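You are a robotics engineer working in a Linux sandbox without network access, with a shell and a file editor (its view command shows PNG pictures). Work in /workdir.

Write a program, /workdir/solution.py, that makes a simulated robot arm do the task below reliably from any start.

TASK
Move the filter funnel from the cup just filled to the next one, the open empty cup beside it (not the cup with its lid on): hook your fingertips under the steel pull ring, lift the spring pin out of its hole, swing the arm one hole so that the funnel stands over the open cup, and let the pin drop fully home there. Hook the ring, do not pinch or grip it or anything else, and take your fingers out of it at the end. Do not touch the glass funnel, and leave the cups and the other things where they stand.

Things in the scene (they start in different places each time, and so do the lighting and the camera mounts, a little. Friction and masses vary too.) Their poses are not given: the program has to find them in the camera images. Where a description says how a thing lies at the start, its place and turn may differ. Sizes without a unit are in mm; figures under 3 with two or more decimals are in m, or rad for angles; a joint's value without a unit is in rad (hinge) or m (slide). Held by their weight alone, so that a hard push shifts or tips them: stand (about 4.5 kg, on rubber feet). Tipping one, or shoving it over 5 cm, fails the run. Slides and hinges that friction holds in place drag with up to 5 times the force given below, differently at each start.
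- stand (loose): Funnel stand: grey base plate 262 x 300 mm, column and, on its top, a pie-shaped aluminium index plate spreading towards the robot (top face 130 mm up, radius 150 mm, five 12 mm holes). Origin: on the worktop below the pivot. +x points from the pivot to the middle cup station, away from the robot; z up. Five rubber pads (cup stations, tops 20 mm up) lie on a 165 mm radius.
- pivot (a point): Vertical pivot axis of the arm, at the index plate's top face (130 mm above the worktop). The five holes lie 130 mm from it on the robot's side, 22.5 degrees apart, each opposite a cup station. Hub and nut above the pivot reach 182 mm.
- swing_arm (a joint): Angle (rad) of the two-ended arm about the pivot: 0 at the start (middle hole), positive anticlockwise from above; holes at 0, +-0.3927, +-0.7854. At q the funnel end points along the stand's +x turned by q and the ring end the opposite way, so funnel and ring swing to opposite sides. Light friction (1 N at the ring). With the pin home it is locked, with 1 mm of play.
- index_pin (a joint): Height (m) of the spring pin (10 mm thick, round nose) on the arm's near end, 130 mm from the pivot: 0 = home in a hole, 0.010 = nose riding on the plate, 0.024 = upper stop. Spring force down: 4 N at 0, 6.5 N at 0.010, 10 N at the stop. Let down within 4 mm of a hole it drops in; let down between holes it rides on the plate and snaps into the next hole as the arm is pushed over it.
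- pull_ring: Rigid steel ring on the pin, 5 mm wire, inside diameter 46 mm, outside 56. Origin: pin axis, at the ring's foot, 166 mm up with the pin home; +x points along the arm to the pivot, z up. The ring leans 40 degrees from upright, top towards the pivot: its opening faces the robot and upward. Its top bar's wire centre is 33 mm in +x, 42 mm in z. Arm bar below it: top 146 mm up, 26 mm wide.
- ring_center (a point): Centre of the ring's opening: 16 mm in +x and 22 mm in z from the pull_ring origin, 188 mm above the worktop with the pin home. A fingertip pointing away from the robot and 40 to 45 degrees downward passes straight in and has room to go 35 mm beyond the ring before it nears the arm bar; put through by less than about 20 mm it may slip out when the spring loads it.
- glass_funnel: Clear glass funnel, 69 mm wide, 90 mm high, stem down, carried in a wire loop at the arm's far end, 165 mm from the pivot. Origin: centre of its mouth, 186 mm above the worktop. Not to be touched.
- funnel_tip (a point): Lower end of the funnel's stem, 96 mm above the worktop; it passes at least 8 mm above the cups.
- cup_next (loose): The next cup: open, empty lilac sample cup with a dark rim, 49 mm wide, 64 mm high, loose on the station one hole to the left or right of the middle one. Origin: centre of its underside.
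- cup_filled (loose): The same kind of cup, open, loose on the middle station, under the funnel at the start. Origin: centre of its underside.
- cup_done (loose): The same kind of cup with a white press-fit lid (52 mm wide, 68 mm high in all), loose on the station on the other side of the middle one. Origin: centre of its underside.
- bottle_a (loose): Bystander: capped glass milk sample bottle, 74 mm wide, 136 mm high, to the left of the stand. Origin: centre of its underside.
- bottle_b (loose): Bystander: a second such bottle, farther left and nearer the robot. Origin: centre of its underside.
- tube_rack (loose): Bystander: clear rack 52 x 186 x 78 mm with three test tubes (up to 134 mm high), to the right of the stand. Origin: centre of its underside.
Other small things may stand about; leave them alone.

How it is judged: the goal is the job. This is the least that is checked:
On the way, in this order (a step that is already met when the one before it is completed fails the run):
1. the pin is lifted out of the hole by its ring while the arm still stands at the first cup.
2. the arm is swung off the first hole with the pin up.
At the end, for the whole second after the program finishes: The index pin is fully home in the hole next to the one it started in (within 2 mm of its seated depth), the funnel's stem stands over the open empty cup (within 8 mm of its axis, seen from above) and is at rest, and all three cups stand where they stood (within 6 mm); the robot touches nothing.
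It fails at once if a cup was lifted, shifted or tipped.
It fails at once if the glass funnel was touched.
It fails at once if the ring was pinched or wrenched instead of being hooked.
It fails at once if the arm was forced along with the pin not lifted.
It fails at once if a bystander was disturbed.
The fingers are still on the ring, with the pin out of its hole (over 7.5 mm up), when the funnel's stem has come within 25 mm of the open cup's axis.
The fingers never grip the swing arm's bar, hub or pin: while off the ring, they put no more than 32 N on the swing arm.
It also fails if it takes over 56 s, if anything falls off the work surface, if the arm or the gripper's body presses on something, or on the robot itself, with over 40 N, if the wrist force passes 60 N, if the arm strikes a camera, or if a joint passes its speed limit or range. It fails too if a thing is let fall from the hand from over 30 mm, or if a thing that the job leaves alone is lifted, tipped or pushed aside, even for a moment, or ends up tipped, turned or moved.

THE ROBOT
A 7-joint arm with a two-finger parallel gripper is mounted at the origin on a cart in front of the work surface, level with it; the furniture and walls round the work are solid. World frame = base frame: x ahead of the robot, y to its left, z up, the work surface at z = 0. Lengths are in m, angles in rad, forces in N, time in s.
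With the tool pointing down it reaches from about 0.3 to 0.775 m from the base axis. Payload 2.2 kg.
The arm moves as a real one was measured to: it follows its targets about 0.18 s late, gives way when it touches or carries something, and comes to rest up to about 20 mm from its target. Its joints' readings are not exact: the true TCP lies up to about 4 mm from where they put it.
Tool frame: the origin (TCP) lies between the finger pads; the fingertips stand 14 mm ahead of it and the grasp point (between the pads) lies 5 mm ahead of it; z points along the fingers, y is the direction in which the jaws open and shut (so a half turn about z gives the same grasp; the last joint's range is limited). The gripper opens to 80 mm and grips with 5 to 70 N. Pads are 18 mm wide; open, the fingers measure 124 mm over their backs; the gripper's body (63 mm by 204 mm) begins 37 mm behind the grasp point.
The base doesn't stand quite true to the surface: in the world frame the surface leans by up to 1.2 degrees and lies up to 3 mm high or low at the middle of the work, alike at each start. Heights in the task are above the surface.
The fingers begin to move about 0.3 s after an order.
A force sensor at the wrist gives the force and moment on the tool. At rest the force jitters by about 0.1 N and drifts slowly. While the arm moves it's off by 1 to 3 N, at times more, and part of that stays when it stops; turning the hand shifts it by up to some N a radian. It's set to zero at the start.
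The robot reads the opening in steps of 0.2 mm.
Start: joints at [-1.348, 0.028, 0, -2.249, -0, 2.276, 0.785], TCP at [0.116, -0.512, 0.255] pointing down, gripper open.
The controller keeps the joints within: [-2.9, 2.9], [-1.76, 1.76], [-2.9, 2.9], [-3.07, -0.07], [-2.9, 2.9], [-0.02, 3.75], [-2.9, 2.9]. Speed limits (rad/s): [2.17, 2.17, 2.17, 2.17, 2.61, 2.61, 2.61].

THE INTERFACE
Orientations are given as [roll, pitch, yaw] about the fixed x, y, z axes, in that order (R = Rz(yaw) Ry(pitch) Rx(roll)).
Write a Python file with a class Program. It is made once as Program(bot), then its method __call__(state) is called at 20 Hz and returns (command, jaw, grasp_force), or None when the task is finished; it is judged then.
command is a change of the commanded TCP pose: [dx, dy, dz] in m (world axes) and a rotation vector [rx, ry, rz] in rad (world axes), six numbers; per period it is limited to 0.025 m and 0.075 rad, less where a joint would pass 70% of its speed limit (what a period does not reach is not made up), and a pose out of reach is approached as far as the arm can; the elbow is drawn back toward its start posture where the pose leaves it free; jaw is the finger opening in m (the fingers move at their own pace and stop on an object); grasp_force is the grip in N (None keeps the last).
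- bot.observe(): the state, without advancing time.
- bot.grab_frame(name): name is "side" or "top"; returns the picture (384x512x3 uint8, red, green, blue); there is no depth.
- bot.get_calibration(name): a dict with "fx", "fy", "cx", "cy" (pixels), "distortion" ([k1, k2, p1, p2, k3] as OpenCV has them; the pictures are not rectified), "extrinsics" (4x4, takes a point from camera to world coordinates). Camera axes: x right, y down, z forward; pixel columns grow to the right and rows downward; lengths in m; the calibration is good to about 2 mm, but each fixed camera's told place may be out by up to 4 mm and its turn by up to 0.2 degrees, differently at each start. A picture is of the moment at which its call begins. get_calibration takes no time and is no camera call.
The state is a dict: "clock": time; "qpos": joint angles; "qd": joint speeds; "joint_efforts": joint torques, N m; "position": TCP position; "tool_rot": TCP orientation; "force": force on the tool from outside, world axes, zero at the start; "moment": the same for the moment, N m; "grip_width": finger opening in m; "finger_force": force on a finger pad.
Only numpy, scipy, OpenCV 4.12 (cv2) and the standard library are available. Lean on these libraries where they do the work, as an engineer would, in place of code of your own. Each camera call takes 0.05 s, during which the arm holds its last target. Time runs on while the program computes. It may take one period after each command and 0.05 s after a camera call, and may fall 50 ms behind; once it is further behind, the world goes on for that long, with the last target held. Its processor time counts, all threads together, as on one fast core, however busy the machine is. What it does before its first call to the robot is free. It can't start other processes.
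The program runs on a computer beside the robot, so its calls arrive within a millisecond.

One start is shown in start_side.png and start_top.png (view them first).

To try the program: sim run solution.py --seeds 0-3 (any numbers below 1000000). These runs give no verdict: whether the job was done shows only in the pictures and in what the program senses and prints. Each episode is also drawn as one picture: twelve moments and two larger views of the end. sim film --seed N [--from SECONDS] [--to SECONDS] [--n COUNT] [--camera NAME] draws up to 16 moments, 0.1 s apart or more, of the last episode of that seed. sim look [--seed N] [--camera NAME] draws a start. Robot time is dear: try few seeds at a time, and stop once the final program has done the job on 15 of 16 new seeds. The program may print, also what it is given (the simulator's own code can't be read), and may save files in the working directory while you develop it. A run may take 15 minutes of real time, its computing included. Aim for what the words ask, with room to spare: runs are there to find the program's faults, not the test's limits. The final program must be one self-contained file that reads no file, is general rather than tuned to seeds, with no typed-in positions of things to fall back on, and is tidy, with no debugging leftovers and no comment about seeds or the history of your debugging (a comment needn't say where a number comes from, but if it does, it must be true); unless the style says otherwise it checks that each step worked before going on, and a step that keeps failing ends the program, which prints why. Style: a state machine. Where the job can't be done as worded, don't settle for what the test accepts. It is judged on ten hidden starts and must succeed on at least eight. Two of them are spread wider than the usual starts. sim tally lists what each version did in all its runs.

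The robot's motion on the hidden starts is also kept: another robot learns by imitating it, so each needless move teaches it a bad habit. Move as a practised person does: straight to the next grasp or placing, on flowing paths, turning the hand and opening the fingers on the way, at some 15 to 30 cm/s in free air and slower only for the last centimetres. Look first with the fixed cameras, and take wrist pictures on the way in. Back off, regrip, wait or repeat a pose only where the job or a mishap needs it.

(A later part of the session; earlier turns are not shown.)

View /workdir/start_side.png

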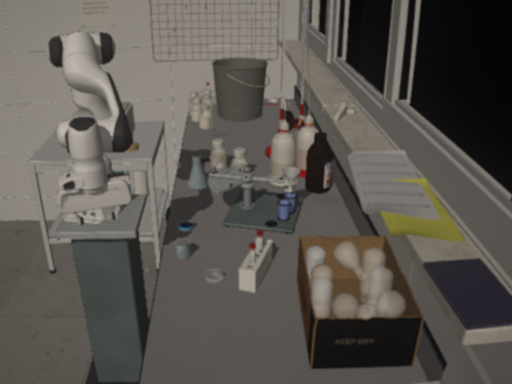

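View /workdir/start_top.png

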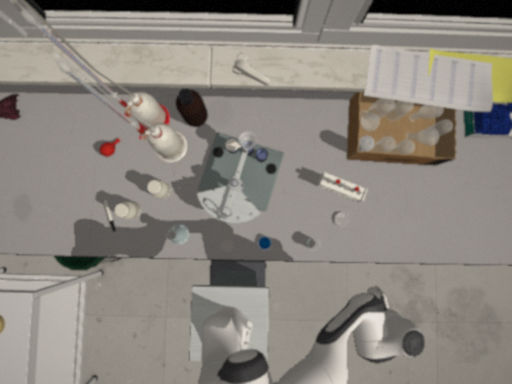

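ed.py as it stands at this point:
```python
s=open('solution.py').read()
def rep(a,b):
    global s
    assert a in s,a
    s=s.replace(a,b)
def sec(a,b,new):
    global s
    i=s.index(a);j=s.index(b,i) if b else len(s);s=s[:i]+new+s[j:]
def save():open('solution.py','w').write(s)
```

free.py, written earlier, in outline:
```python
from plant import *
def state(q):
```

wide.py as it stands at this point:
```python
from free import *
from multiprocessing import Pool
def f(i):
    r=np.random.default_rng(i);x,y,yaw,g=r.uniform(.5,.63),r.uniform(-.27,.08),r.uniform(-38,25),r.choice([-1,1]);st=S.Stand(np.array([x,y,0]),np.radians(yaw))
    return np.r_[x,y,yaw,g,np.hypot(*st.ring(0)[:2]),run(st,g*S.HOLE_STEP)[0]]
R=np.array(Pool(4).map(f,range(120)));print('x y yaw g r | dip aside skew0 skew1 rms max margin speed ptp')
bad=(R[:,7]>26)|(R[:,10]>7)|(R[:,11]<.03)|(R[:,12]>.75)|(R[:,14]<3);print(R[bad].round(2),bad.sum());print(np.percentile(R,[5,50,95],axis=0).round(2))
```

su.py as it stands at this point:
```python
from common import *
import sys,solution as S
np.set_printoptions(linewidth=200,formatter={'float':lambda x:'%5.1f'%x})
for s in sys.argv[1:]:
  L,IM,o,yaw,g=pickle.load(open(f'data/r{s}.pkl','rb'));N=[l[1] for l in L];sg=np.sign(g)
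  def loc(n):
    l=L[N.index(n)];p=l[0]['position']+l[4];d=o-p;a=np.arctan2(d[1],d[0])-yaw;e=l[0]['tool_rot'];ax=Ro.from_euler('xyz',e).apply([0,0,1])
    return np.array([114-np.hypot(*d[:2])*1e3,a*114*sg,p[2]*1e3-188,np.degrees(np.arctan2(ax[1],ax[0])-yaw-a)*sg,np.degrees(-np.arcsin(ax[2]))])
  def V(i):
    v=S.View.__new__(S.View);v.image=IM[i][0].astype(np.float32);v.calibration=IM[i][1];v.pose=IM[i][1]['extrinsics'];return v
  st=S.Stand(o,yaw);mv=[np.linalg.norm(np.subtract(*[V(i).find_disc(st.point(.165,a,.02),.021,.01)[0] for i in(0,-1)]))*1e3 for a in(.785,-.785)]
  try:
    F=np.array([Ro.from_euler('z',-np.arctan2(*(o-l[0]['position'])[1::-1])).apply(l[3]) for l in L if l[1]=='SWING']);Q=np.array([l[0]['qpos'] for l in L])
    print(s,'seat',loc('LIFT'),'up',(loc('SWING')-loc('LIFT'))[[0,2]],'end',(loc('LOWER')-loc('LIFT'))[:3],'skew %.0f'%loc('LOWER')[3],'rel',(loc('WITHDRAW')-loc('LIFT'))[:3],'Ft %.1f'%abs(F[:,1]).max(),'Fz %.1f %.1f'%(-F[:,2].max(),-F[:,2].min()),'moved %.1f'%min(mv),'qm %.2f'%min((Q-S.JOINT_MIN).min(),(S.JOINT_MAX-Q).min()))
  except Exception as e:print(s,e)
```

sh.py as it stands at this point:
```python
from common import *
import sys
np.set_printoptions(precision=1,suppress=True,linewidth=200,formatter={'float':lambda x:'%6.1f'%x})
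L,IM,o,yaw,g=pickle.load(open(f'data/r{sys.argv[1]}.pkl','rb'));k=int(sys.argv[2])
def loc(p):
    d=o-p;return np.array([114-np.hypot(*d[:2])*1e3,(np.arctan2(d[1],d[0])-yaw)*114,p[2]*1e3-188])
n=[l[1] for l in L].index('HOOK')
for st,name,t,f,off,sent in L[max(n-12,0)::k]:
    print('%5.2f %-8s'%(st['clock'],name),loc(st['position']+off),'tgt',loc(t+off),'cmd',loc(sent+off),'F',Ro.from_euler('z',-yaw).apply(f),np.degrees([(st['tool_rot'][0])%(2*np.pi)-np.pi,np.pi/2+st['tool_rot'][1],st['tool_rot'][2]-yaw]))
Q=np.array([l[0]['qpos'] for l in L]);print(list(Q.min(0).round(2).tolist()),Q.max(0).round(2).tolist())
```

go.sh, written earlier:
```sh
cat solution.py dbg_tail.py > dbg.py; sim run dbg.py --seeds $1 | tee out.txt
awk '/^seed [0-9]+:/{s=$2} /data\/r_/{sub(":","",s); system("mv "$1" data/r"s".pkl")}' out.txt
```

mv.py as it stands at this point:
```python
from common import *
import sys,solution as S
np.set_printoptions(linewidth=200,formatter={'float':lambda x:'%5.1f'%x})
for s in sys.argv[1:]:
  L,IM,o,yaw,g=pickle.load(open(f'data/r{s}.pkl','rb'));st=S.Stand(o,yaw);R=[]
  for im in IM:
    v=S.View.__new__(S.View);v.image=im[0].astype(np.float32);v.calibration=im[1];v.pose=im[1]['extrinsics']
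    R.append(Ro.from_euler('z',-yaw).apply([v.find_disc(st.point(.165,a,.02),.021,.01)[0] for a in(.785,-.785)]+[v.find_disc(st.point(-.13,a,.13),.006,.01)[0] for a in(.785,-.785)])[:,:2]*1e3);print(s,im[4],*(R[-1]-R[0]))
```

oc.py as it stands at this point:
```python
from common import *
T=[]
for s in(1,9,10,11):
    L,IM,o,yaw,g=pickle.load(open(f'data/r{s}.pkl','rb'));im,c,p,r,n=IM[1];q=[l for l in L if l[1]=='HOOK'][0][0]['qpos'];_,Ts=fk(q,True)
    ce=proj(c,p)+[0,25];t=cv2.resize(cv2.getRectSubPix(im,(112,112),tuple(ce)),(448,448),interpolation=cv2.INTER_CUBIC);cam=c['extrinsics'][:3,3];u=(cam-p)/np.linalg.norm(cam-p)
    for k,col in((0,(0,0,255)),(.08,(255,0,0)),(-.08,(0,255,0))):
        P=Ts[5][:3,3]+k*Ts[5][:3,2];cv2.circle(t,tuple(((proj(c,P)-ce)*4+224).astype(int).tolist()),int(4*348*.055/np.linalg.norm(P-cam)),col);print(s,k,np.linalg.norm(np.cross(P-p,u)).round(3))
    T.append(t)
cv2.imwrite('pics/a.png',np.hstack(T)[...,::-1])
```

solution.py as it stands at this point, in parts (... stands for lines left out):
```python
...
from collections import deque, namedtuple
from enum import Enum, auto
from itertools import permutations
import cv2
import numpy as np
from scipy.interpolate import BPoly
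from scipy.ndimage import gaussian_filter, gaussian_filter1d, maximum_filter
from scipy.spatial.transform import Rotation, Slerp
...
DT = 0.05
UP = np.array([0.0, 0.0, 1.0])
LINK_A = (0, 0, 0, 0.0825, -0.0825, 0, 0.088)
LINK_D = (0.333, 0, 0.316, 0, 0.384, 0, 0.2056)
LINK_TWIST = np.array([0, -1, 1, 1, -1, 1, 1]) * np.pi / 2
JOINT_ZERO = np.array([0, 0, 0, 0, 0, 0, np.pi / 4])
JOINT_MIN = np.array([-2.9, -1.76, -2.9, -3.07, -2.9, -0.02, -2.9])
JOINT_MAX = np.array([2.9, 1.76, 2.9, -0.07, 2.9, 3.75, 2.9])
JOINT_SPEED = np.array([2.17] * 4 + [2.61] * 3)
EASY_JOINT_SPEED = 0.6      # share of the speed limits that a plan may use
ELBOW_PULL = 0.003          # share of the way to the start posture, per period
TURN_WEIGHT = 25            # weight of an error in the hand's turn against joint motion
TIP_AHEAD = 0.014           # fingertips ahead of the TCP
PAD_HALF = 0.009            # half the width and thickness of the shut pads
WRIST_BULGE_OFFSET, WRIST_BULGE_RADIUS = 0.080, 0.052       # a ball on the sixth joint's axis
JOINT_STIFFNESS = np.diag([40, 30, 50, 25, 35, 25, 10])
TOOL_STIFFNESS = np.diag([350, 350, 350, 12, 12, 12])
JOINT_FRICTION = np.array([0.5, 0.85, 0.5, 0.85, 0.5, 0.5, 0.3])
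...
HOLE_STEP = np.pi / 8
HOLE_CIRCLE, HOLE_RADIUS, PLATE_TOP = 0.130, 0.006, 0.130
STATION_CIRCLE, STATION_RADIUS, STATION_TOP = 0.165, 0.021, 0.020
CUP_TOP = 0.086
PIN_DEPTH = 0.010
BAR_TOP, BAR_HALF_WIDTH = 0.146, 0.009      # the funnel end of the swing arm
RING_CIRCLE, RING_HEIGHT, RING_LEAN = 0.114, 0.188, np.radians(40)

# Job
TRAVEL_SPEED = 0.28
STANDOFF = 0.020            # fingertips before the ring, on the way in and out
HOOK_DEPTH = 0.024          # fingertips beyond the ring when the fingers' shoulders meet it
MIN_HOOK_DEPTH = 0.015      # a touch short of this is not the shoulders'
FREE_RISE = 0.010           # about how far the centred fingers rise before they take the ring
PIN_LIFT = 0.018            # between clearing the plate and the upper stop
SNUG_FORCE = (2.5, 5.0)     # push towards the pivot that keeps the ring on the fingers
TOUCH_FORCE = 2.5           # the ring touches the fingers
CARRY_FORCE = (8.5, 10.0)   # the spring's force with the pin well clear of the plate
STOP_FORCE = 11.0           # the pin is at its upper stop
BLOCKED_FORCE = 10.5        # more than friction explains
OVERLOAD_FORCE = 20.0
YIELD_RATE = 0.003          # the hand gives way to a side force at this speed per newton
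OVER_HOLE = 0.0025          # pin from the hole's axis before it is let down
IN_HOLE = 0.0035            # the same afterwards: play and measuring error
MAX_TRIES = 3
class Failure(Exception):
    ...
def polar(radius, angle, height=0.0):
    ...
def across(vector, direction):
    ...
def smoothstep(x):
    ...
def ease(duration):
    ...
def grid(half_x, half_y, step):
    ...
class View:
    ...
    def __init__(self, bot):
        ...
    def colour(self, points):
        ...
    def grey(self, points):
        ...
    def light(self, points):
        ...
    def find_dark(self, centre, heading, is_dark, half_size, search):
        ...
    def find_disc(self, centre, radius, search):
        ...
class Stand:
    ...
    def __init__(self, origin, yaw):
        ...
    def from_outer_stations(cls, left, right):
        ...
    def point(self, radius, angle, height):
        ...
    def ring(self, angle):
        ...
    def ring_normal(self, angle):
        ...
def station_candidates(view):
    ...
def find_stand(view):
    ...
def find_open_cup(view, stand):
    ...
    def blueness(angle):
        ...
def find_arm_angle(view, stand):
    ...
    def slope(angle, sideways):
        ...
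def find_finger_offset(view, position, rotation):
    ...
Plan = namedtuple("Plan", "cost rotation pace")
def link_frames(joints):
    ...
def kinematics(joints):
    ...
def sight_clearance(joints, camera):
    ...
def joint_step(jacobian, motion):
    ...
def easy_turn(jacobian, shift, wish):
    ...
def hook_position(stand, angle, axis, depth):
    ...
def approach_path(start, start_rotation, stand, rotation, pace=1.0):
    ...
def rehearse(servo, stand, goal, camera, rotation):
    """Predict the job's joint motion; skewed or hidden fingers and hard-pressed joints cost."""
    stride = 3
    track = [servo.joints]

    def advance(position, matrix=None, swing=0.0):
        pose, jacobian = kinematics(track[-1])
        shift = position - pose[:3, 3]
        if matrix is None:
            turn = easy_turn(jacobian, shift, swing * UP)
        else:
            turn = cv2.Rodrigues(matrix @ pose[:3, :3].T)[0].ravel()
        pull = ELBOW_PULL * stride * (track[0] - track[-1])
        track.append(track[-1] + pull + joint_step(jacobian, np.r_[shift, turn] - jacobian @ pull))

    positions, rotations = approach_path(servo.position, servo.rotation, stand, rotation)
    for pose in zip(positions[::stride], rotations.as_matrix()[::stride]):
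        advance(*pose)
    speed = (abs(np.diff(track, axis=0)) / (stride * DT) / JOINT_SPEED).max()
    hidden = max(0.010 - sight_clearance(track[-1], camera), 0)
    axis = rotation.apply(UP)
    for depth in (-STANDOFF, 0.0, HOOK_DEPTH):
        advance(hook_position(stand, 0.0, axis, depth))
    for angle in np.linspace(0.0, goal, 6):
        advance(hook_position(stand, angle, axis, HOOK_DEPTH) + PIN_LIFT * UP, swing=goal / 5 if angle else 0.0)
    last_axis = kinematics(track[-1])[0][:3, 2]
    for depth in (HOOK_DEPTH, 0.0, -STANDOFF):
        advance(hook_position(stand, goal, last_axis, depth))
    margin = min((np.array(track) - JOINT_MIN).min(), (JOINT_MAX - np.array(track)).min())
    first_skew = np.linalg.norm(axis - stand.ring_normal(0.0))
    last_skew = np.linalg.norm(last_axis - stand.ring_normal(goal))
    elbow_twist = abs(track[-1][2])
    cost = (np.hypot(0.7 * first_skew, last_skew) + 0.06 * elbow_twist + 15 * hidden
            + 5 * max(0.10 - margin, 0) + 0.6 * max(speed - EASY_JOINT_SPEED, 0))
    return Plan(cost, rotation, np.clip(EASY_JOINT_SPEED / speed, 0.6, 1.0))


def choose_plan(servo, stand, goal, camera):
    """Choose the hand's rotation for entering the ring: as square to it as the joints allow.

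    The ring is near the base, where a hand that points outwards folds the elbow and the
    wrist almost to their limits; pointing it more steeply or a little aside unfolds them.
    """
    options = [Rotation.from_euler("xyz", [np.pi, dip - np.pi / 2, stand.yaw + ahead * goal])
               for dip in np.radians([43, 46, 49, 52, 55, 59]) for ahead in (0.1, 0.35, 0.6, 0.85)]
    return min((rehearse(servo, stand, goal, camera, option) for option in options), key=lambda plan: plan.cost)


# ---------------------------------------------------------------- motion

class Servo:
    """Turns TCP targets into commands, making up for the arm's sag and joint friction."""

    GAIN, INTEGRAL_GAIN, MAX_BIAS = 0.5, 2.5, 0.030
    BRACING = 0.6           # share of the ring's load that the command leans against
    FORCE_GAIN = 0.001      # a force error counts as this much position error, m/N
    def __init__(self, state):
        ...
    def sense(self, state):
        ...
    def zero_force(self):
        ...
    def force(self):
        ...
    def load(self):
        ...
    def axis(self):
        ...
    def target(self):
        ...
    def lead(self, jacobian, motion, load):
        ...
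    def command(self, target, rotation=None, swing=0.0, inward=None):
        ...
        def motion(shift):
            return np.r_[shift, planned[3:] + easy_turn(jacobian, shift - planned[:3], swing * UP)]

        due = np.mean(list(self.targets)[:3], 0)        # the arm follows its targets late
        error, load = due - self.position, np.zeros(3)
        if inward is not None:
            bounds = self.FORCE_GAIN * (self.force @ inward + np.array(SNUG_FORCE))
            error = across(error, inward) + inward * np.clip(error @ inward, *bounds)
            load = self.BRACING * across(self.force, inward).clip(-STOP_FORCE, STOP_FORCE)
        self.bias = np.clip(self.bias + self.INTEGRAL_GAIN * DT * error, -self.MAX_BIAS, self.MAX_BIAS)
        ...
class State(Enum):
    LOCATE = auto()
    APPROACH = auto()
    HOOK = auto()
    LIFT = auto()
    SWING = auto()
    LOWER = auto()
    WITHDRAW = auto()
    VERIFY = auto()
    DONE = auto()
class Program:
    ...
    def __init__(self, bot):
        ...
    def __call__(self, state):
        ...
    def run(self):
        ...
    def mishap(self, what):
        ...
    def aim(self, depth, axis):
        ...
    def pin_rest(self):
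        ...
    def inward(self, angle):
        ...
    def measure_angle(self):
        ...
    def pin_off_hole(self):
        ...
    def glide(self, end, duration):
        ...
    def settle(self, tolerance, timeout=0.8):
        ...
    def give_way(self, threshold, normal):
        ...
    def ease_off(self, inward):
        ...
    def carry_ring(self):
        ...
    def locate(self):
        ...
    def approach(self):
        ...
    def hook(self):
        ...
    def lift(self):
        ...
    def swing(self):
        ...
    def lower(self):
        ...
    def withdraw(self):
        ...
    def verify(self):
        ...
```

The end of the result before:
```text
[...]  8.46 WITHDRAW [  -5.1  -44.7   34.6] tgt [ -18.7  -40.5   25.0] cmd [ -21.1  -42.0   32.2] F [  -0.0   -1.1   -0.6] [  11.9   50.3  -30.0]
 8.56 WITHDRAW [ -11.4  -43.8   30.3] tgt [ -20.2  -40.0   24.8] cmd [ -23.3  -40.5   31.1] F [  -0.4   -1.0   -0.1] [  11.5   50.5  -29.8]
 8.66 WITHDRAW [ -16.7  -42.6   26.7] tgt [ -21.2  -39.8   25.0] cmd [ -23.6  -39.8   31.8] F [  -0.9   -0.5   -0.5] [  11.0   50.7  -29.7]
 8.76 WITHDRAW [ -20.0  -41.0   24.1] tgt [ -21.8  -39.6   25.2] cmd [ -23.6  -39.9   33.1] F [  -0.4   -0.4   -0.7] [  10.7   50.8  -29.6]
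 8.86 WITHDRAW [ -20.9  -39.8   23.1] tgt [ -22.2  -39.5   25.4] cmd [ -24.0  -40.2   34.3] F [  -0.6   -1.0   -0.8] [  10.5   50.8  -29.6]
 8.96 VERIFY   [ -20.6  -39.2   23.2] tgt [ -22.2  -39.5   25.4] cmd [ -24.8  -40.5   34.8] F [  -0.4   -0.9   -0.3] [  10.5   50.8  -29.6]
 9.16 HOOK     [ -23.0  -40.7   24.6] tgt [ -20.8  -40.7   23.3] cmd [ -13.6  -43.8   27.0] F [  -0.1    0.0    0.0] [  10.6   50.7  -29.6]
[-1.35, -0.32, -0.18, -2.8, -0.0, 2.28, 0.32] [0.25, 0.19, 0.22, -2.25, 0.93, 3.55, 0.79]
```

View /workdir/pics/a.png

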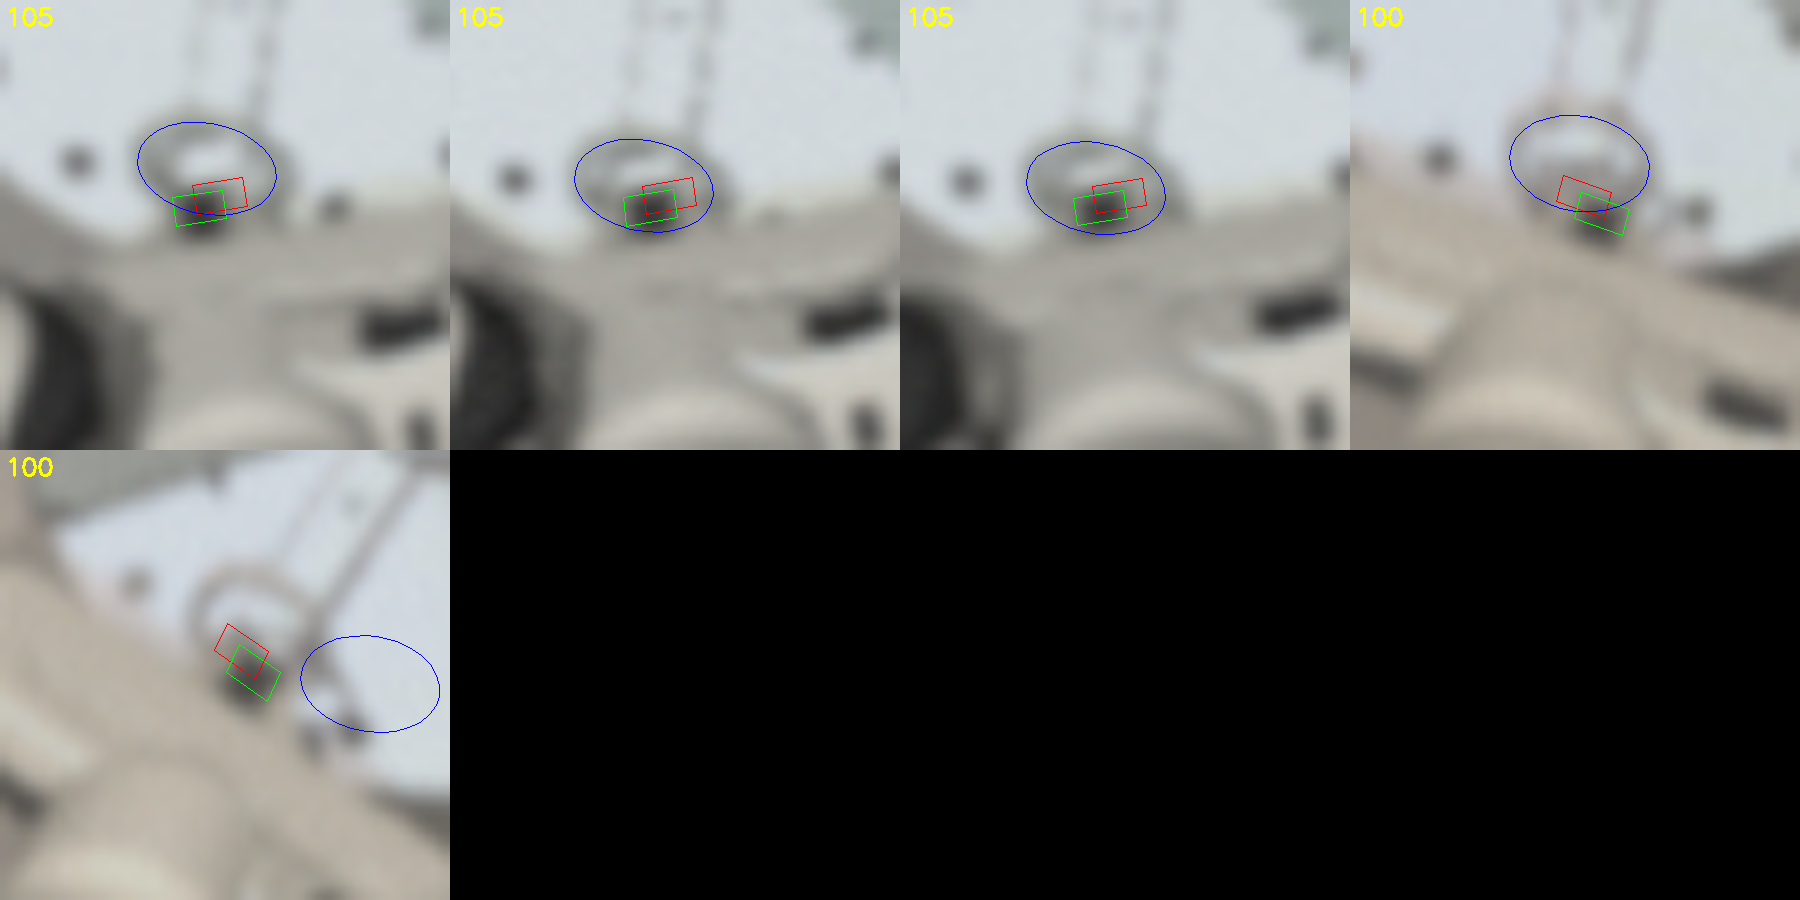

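```bash
cd /workdir; cp -n solution.py v_prev.py; python3 - <<'E'
from ed import *
if 'steepness' not in s:
    sec("    elbow_twist = ","    return Plan",'''    steepness = np.arcsin(-axis[2]) - RING_LEAN     # the ring slides off steep fingers
    elbow_twist = abs(track[-1][2])
    cost = (np.hypot(0.8 * first_skew, last_skew) + steepness + 0.06 * elbow_twist + 15 * hidden
            + 8 * max(0.08 - margin, 0) + 0.3 * max(speed - EASY_JOINT_SPEED, 0) + max(speed - 1, 0))
''')
    rep("[43, 46, 49, 52, 55, 59]","[43, 45.5, 48, 50.5, 53, 56, 59]")
    rep("MIN_HOOK_DEPTH = 0.015","MIN_HOOK_DEPTH = 0.011")
    rep("SNUG_FORCE = (2.5, 5.0)","SNUG_FORCE = (3.0, 6.0)")
    rep("""            load = self.BRACING * across(self.force, inward).clip(-STOP_FORCE, STOP_FORCE)
""","""            sensed = across(self.force, inward).clip(-STOP_FORCE, STOP_FORCE)
            load = self.BRACING * sensed + self.WEDGING * min(sensed[2], 0) * inward
""")
    rep("    FORCE_GAIN = ","    WEDGING = 0.35          # push into the ring per newton of load on the sloping fingers\n    FORCE_GAIN = ")
    save()
E
cat > cmp.py <<'E'
from free import *
import v_prev as O
for s in [*range(15),100,105]:
    L,IM,o,yaw,g=pickle.load(open(f'data/r{s}.pkl','rb'));out=[]
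    for M in(O,S):
        p=M.choose_plan(M.Servo(state(q0)),M.Stand(o,yaw),g,IM[0][1]['extrinsics'][:3,3]);e=p.rotation.as_euler('xyz');out+=[90+np.degrees(e[1]),(e[2]-yaw)/g,p.pace]
    a,q=run(S.Stand(o,yaw),g);print(s,np.round(out,2),a[2:],q[[2,4]])
E
python3 cmp.py; OMP_NUM_THREADS=1 python3 wide.py
```

```text
0 [55.    0.1   1.   43.    0.85  0.77] [ 15.17   8.27   1.68   4.11   0.18   0.6    0.77 173.93] [1.92 0.11]
1 [43.    0.35  0.82 43.    0.35  0.82] [ 9.62 11.5   1.61  4.21  0.21  0.65  0.82 22.07] [-0.01  2.02]
2 [49.   0.6  1.  45.5  0.6  1. ] [ 13.45  13.58   1.65   3.61   0.08   0.58   1.   174.48] [1.67 0.2 ]
3 [55.    0.6   1.   50.5   0.6   0.74] [ 17.38  13.52   1.62   4.01   0.11   0.51   0.74 152.62] [-0.3  0.3]
4 [52.    0.35  1.   50.5   0.1   1.  ] [ 12.01  18.7    1.98   5.17   0.15   0.3    1.   158.14] [0.7 0.6]
5 [52.    0.35  0.98 50.5   0.35  0.89] [ 14.88  15.82   1.65   4.08   0.09   0.54   0.89 156.  ] [-0.2   0.39]
6 [55.   0.6  1.  53.   0.6  1. ] [ 18.18  15.63   1.64   5.6    0.12   0.38   1.   148.55] [0.06 0.48]
7 [49.    0.35  1.   48.    0.35  1.  ] [ 10.31  16.78   1.79   4.27   0.1    0.56   1.   165.14] [0.02 0.49]
8 [55.   0.6  1.  53.   0.6  1. ] [ 17.61  15.75   1.56   4.26   0.17   0.3    1.   151.27] [0.2  0.55]
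9 [43.    0.1   0.85 43.    0.1   0.85] [ 5.74 18.56  1.58  3.92  0.22  0.64  0.85 20.4 ] [0.04 2.03]
10 [49.    0.85  0.97 43.    0.85  0.77] [16.87  5.3   1.53  4.23  0.22  0.65  0.77 21.21] [0.   2.05]
11 [46.    0.85  1.   43.    0.6   0.66] [13.26  7.96  1.71  4.61  0.17  0.58  0.66 14.42] [0.23 2.29]
12 [52.    0.85  0.95 43.    0.85  0.61] [16.83  5.26  1.76  3.95  0.23  0.57  0.61 15.96] [0.1  2.21]
13 [49.    0.85  1.   43.    0.85  0.81] [16.95  5.43  1.77  4.38  0.19  0.63  0.81 15.3 ] [0.18 2.19]
14 [43.   0.1  1.  43.   0.1  1. ] [ 6.69 15.27  1.65  3.99  0.2   0.59  1.   23.57] [0.04 1.9 ]
100 [55.    0.35  1.   45.5   0.85  0.68] [ 19.22  13.27   1.96   4.69   0.17   0.69   0.68 166.1 ] [2.02 0.2 ]
105 [55.    0.85  1.   48.    0.1   0.64] [  9.92  20.96   1.76   3.96   0.1    0.45   0.64 163.  ] [-0.24  0.31]
x y yaw g r | dip aside skew0 skew1 rms max margin speed ptp
[[  0.59  -0.16 -30.36   1.     0.5   48.     2.25  12.38  13.29   1.76   7.08   0.14   0.67   0.95 159.18]
 [  0.52  -0.07 -14.24  -1.     0.41  59.    -2.25  21.86  21.41   1.92   7.11   0.08   0.26   1.   158.57]
 [  0.62  -0.24 -20.83  -1.     0.55  50.5    9.    15.32  20.22   2.31   7.56   0.34   0.79   0.6   23.92]
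 [  0.5   -0.02 -17.14   1.     0.39  59.     7.88  23.74  22.63   2.41  10.36   0.     0.34   1.   139.96]
 [  0.61  -0.27 -23.42  -1.     0.55  50.5    9.    17.31  19.65   6.6   30.64   0.4    0.82   1.    78.28]
 [  0.6    0.07   4.99   1.     0.5   43.     2.25  13.17   7.8    1.83   4.12   0.23   0.52   0.71   2.07]
 [  0.58  -0.24 -15.93  -1.     0.51  56.     3.38  19.77  19.99   2.88   8.59   0.35   0.74   0.87  83.01]
 [  0.63  -0.26 -30.26   1.     0.57  48.    -3.38  14.97  17.61  11.33  19.56   0.42   0.82   0.77   5.68]] 8
[[  0.51  -0.25 -33.66  -1.     0.41  43.    -9.     5.     7.79   1.34   3.57   0.06   0.34   0.67   7.63]
 [  0.58  -0.08  -5.94   1.     0.48  43.     2.25   9.39  16.     1.57   4.02   0.18   0.58   0.92 139.93]
 [  0.62   0.06  19.49   1.     0.55  56.     9.    21.89  20.34   2.09   7.08   0.43   0.68   1.   179.6 ]]
```

```bash
cd /workdir; for s in 100 105 0 12; do bash go.sh $s | grep -v 'drawn\|printed\|1 run'; done; python3 su.py 100 105 0 12; for s in 100 105 0 12; do python3 sh.py $s 50 | tail -1; done
```

```text
seed 100: ran (10.97 s, 0.22 s of it while the program computed)
  peaks (forces smoothed over 0.04 s; joint_speed as a share of its limit): {'wrist_N': 12.27, 'joint_speed': 0.62}
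    finger [-6.5 -7.8  0. ] 0.95
    SWING arm mm 32.5 off goal -18.6
    SWING arm mm 51.6 off goal 0.6
    VERIFY arm mm 51.6 off goal 0.6
    Done: the funnel is 0.7 mm from the open cup's station on the right; the pin sank 23 mm.
    [('APPROACH', 0.0), ('HOOK', 4.2), ('LIFT', 5.3), ('SWING', 6.2), ('LOWER', 7.9), ('WITHDRAW', 8.7), ('VERIFY', 9.6), ('DONE', 9.6)]
    data/r_1966c362.pkl drop 23.4
seed 105: ran (12.03 s, 0.23 s of it while the program computed)
  peaks (forces smoothed over 0.04 s; joint_speed as a share of its limit): {'wrist_N': 13.4, 'joint_speed': 0.36}
    finger [-1.5  3.3  0. ] 0.93
    SWING arm mm 30.2 off goal -20.9
    SWING arm mm 50.1 off goal -1.0
    VERIFY arm mm 50.3 off goal -0.7
    Done: the funnel is 0.9 mm from the open cup's station on the left; the pin sank 24 mm.
    [('APPROACH', 0.0), ('HOOK', 4.7), ('LIFT', 5.9), ('SWING', 6.7), ('LOWER', 8.8), ('WITHDRAW', 9.7), ('VERIFY', 10.6), ('DONE', 10.7)]
    data/r_1a6e1f3b.pkl drop 23.6
seed 0: ran (10.55 s, 0.2 s of it while the program computed)
  peaks (forces smoothed over 0.04 s; joint_speed as a share of its limit): {'wrist_N': 11.35, 'joint_speed': 0.61}
    finger [-0.7 -3.3  0. ] 0.9
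    SWING arm mm 31.5 off goal -19.6
    SWING arm mm 51.4 off goal 0.3
    VERIFY arm mm 52.7 off goal 1.6
    Done: the funnel is 2.0 mm from the open cup's station on the right; the pin sank 23 mm.
    [('APPROACH', 0.0), ('HOOK', 3.6), ('LIFT', 4.9), ('SWING', 5.8), ('LOWER', 7.5), ('WITHDRAW', 8.3), ('VERIFY', 9.2), ('DONE', 9.2)]
    data/r_1b2c3e26.pkl drop 22.9
seed 12: ran (11.42 s, 0.22 s of it while the program computed)
  peaks (forces smoothed over 0.04 s; joint_speed as a share of its limit): {'wrist_N': 11.14, 'joint_speed': 0.69}
    finger [-4.1  4.6  0. ] 0.96
    SWING arm mm 30.9 off goal -20.1
    SWING arm mm 53.3 off goal 2.2
    VERIFY arm mm 52.7 off goal 1.6
    Done: the funnel is 2.0 mm from the open cup's station on the left; the pin sank 24 mm.
    [('APPROACH', 0.0), ('HOOK', 4.7), ('LIFT', 5.7), ('SWING', 6.5), ('LOWER', 8.2), ('WITHDRAW', 9.1), ('VERIFY', 10.0), ('DONE', 10.1)]
    data/r_1a32abc2.pkl drop 23.9
100 seat [  3.0  -1.8  -3.3  21.9  49.6] up [ -0.3  25.1] end [  0.8  43.9  31.2] skew 18 rel [  0.9  42.3   7.8] Ft 4.8 Fz 8.3 10.5 moved 0.0 qm 0.18
105 seat [  5.8  -0.0  -6.4  -0.5  49.8] up [  2.1  23.3] end [ -1.2  47.7  28.4] skew -17 rel [ -0.6  46.4   4.8] Ft 5.3 Fz 8.2 10.8 moved 0.0 qm 0.10
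0 seat [  5.1  -2.9  -4.4  21.9  45.8] up [  0.9  23.8] end [  1.8  43.8  30.4] skew 18 rel [  2.5  44.3   7.5] Ft 3.0 Fz 8.3 10.1 moved 0.0 qm 0.17
12 seat [  1.8  -0.5  -2.7  21.3  45.3] up [  1.2  22.4] end [  2.3  42.5  29.4] skew 15 rel [  2.1  41.4   5.6] Ft 2.5 Fz 8.3 10.6 moved 0.0 qm 0.23
[-2.2, -0.56, 0.0, -2.86, -0.16, 2.28, 0.79] [-0.8, 0.03, 1.95, -2.25, 0.24, 3.57, 1.89]
[-1.35, -0.45, -0.67, -2.97, -0.54, 2.28, 0.45] [0.31, 0.08, 0.13, -2.25, 0.54, 3.64, 0.81]
[-2.13, -0.68, 0.0, -2.88, -0.12, 2.28, 0.79] [-0.94, 0.03, 1.88, -2.25, 0.11, 3.58, 2.04]
[-1.35, -0.41, -0.44, -2.84, -0.0, 2.28, -1.64] [0.24, 0.03, 0.08, -2.25, 2.22, 3.12, 0.79]
```

```bash
cd /workdir; sed -i 's/^FREE_RISE = 0.010 /FREE_RISE = 0.007 /' solution.py; grep -n '^FREE_RISE' solution.py; sim run solution.py --seeds 200-207 | grep -v printed | tee fin1.txt
```

```text
51:FREE_RISE = 0.007           # about how far the centred fingers rise before they take the ring
seed 200: ran (9.88 s, 0.23 s of it while the program computed)
  peaks (forces smoothed over 0.04 s; joint_speed as a share of its limit): {'wrist_N': 9.84, 'joint_speed': 0.31}
    Done: the funnel is 0.7 mm from the open cup's station on the right; the pin sank 15 mm.
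seed 201: ran (10.28 s, 0.23 s of it while the program computed)
  peaks (forces smoothed over 0.04 s; joint_speed as a share of its limit): {'wrist_N': 9.62, 'joint_speed': 0.64}
    Done: the funnel is 2.9 mm from the open cup's station on the left; the pin sank 17 mm.
seed 202: ran (10.42 s, 0.22 s of it while the program computed)
  peaks (forces smoothed over 0.04 s; joint_speed as a share of its limit): {'wrist_N': 12.0, 'joint_speed': 0.67}
    Done: the funnel is 1.1 mm from the open cup's station on the right; the pin sank 14 mm.
seed 203: ran (10.89 s, 0.24 s of it while the program computed)
  peaks (forces smoothed over 0.04 s; joint_speed as a share of its limit): {'wrist_N': 10.57, 'joint_speed': 0.66}
    Done: the funnel is 0.4 mm from the open cup's station on the left; the pin sank 21 mm.
seed 204: ran (10.49 s, 0.19 s of it while the program computed)
  peaks (forces smoothed over 0.04 s; joint_speed as a share of its limit): {'wrist_N': 12.24, 'joint_speed': 0.46}
    Done: the funnel is 0.2 mm from the open cup's station on the left; the pin sank 23 mm.
seed 205: ran (10.23 s, 0.18 s of it while the program computed)
  peaks (forces smoothed over 0.04 s; joint_speed as a share of its limit): {'wrist_N': 12.98, 'joint_speed': 0.66}
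    Done: the funnel is 1.7 mm from the open cup's station on the left; the pin sank 18 mm.
seed 206: ran (11.97 s, 0.22 s of it while the program computed)
  peaks (forces smoothed over 0.04 s; joint_speed as a share of its limit): {'wrist_N': 11.13, 'joint_speed': 0.71}
    Done: the funnel is 0.9 mm from the open cup's station on the left; the pin sank 21 mm.
seed 207: ran (10.72 s, 0.22 s of it while the program computed)
  peaks (forces smoothed over 0.04 s; joint_speed as a share of its limit): {'wrist_N': 12.27, 'joint_speed': 0.64}
    Done: the funnel is 0.6 mm from the open cup's station on the left; the pin sank 20 mm.
seed 200 drawn, picture: /workdir/pics/film_64_200.png
seed 201 drawn, picture: /workdir/pics/film_64_201.png
seed 202 drawn, picture: /workdir/pics/film_64_202.png
seed 203 drawn, picture: /workdir/pics/film_64_203.png
seed 204 drawn, picture: /workdir/pics/film_64_204.png
seed 205 drawn, picture: /workdir/pics/film_64_205.png
seed 206 drawn, picture: /workdir/pics/film_64_206.png
seed 207 drawn, picture: /workdir/pics/film_64_207.png
8 run
```

```bash
cd /workdir; sim run solution.py --seeds 208-215 | grep -v printed | tee fin2.txt | grep -v drawn; python3 - <<'E'
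import re,cv2,numpy as np
T=[]
for s,f in re.findall(r'seed (\d+) drawn, picture: (\S+)',open('fin1.txt').read()+open('fin2.txt').read()):
    t=cv2.resize(cv2.imread(f)[810:990,215:405],None,fx=2.4,fy=2.4,interpolation=cv2.INTER_CUBIC);cv2.putText(t,s,(5,25),0,.8,(0,255,255),2);T.append(t)
cv2.imwrite('pics/a.png',np.vstack([np.hstack(T[i:i+4]) for i in range(0,16,4)]))
E
sim tally
```

View /workdir/pics/a.png

```text
seed 208: ran (9.66 s, 0.26 s of it while the program computed)
  peaks (forces smoothed over 0.04 s; joint_speed as a share of its limit): {'wrist_N': 11.66, 'joint_speed': 0.42}
    Done: the funnel is 0.4 mm from the open cup's station on the right; the pin sank 18 mm.
seed 209: ran (9.91 s, 0.21 s of it while the program computed)
  peaks (forces smoothed over 0.04 s; joint_speed as a share of its limit): {'wrist_N': 11.92, 'joint_speed': 0.65}
    Done: the funnel is 1.0 mm from the open cup's station on the right; the pin sank 20 mm.
seed 210: ran (11.12 s, 0.22 s of it while the program computed)
  peaks (forces smoothed over 0.04 s; joint_speed as a share of its limit): {'wrist_N': 10.8, 'joint_speed': 0.35}
    Done: the funnel is 1.5 mm from the open cup's station on the right; the pin sank 20 mm.
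seed 211: ran (10.12 s, 0.22 s of it while the program computed)
  peaks (forces smoothed over 0.04 s; joint_speed as a share of its limit): {'wrist_N': 11.35, 'joint_speed': 0.66}
    Done: the funnel is 0.6 mm from the open cup's station on the left; the pin sank 18 mm.
seed 212: ran (11.99 s, 0.24 s of it while the program computed)
  peaks (forces smoothed over 0.04 s; joint_speed as a share of its limit): {'wrist_N': 11.93, 'joint_speed': 0.42}
    Done: the funnel is 0.0 mm from the open cup's station on the right; the pin sank 18 mm.
seed 213: ran (10.86 s, 0.26 s of it while the program computed)
  peaks (forces smoothed over 0.04 s; joint_speed as a share of its limit): {'wrist_N': 10.6, 'joint_speed': 0.63}
    Done: the funnel is 0.9 mm from the open cup's station on the left; the pin sank 20 mm.
seed 214: ran (9.72 s, 0.23 s of it while the program computed)
  peaks (forces smoothed over 0.04 s; joint_speed as a share of its limit): {'wrist_N': 11.08, 'joint_speed': 0.61}
    Done: the funnel is 1.7 mm from the open cup's station on the left; the pin sank 22 mm.
seed 215: ran (10.04 s, 0.24 s of it while the program computed)
  peaks (forces smoothed over 0.04 s; joint_speed as a share of its limit): {'wrist_N': 12.19, 'joint_speed': 0.61}
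    Done: the funnel is 0.4 mm from the open cup's station on the right; the pin sank 20 mm.
8 run
versions 1-7: 20 runs
version 8, dbg.py: 3 runs, on seeds 0-2; peak wrist force 0 N, highest fall 0 mm, largest shift of a thing to be left alone 0 mm
version 9, dbg.py: 3 runs, on seeds 0-2; peak wrist force 16 N, highest fall 0 mm, largest shift of a thing to be left alone 0 mm
version 10, dbg.py: 5 runs, on seeds 2-6; peak wrist force 12 N, highest fall 0 mm, largest shift of a thing to be left alone 0 mm
version 11, dbg.py: 1 runs, on seeds 7; peak wrist force 10 N, highest fall 0 mm, largest shift of a thing to be left alone 0 mm
version 12, dbg.py: 4 runs, on seeds 8-11; peak wrist force 11 N, highest fall 0 mm, largest shift of a thing to be left alone 0 mm
version 13, dbg.py: 4 runs, on seeds 8,12-14; peak wrist force 14 N, highest fall 0 mm, largest shift of a thing to be left alone 0 mm
version 14, dbg.py: 1 runs, on seeds 4; peak wrist force 10 N, highest fall 0 mm, largest shift of a thing to be left alone 0 mm
version 15, dbg.py: 1 runs, on seeds 13; peak wrist force 12 N, highest fall 0 mm, largest shift of a thing to be left alone 0 mm
version 16, solution.py: 8 runs, on seeds 100-107; peak wrist force 14 N, highest fall 0 mm, largest shift of a thing to be left alone 0 mm
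version 17, dbg.py: 2 runs, on seeds 100,105; peak wrist force 14 N, highest fall 0 mm, largest shift of a thing to be left alone 0 mm
version 18, dbg.py: 4 runs, on seeds 0,12,100,105; peak wrist force 13 N, highest fall 0 mm, largest shift of a thing to be left alone 0 mm
version 19, solution.py as it stands: 16 runs, on seeds 200-215; peak wrist force 13 N, highest fall 0 mm, largest shift of a thing to be left alone 0 mm
```

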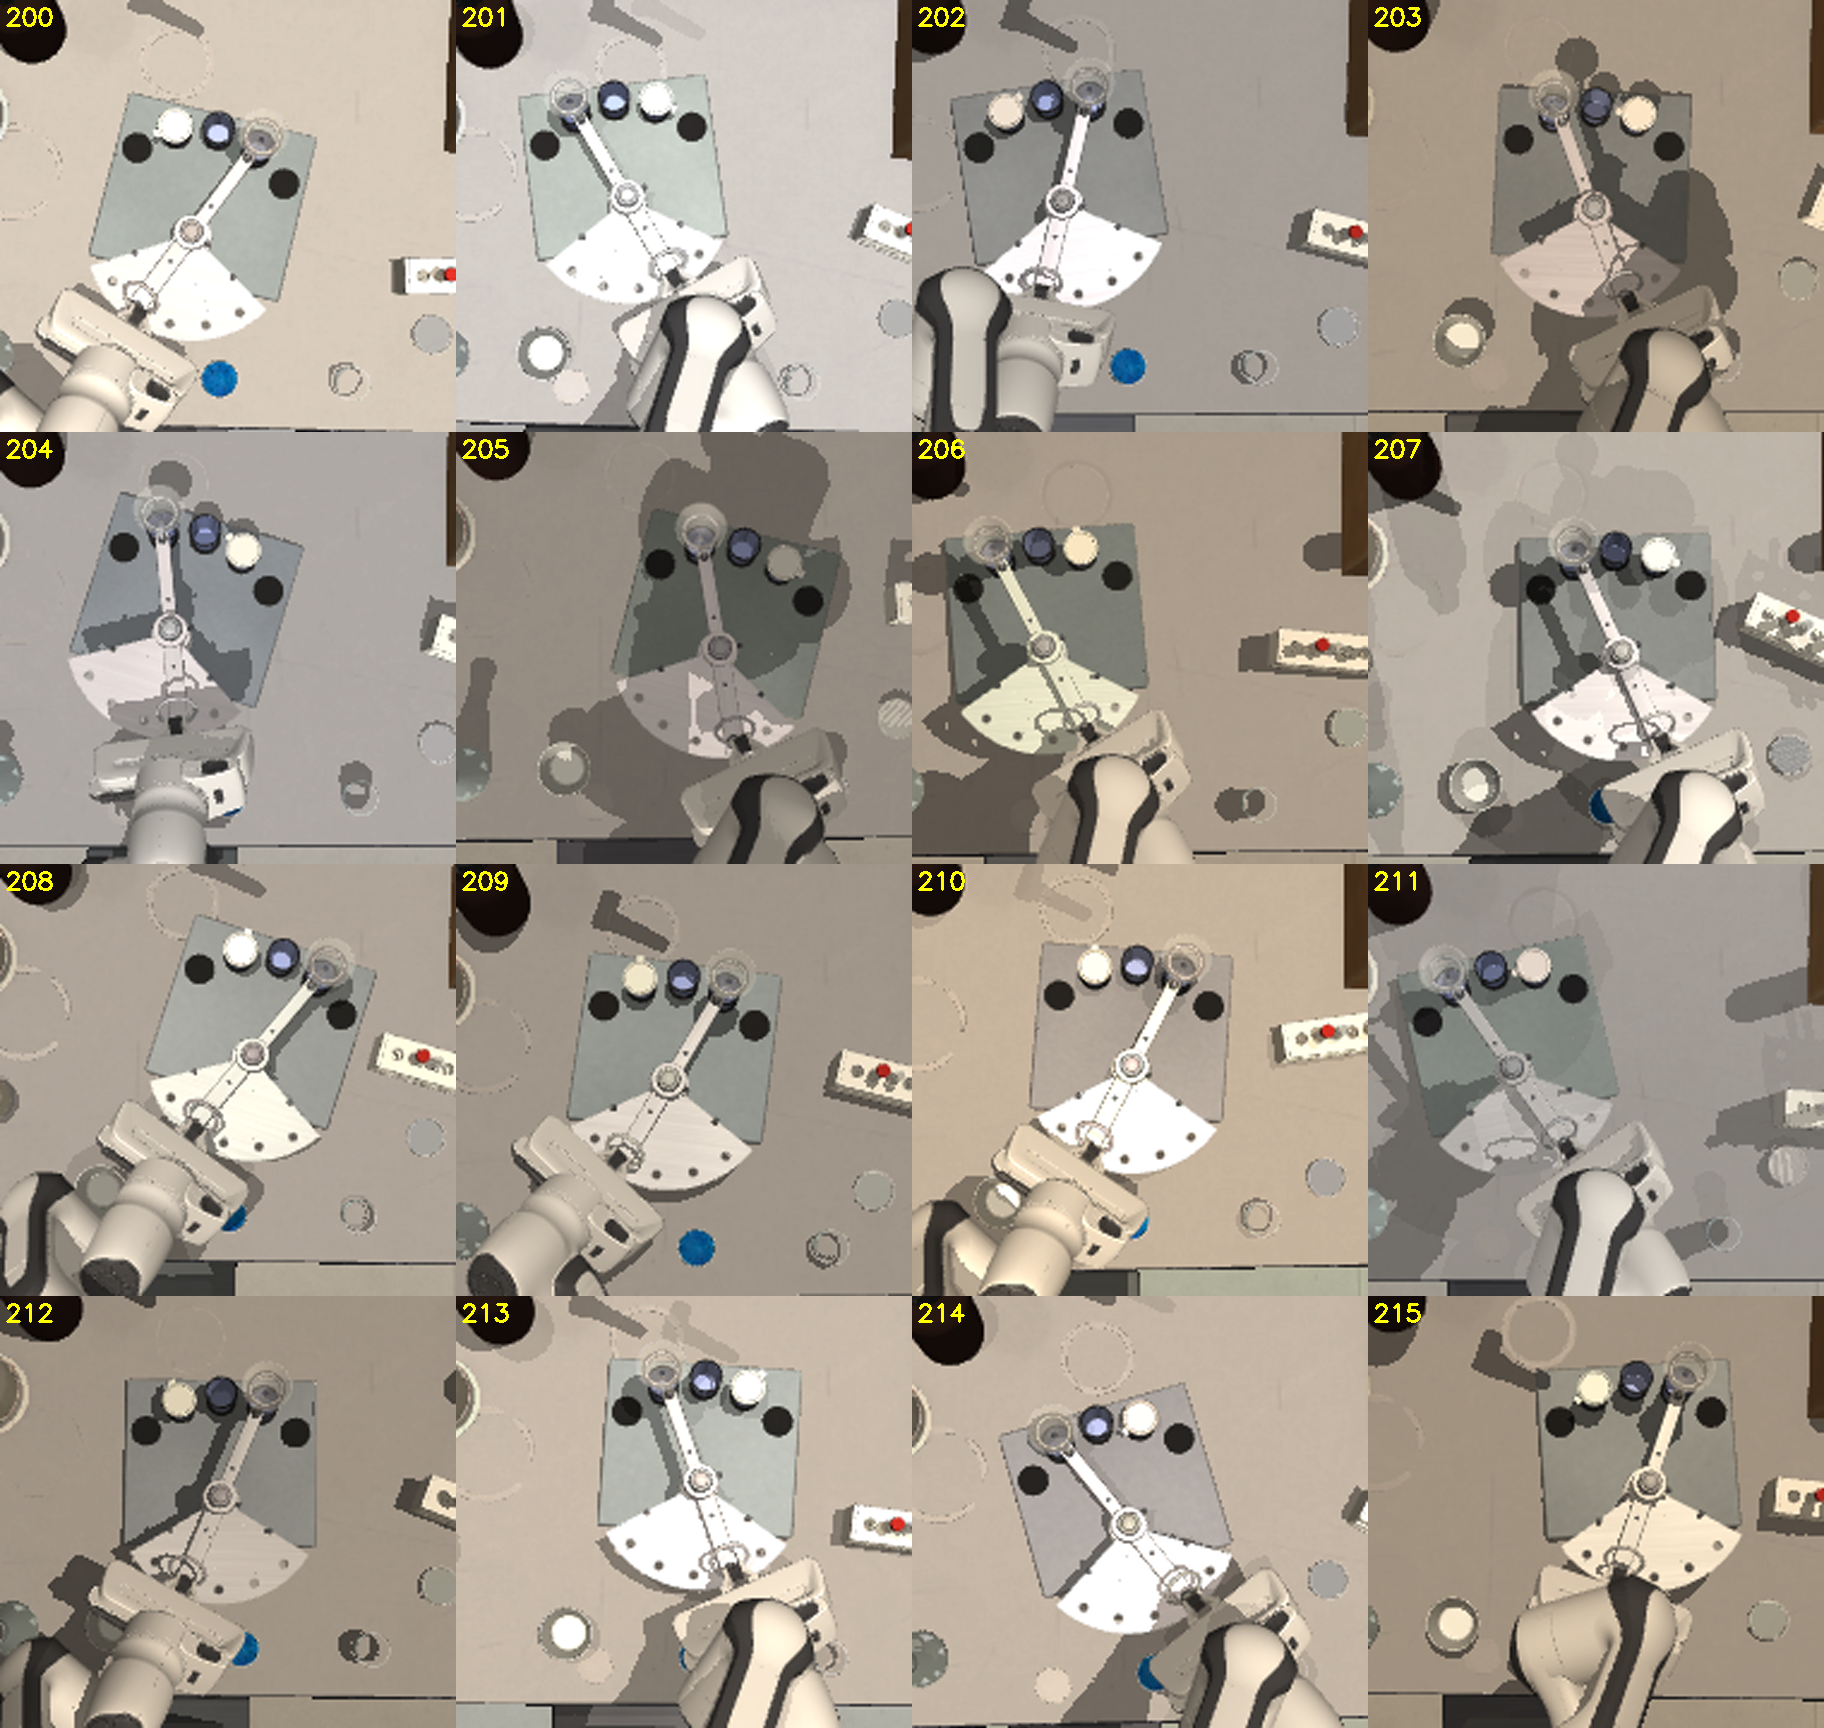

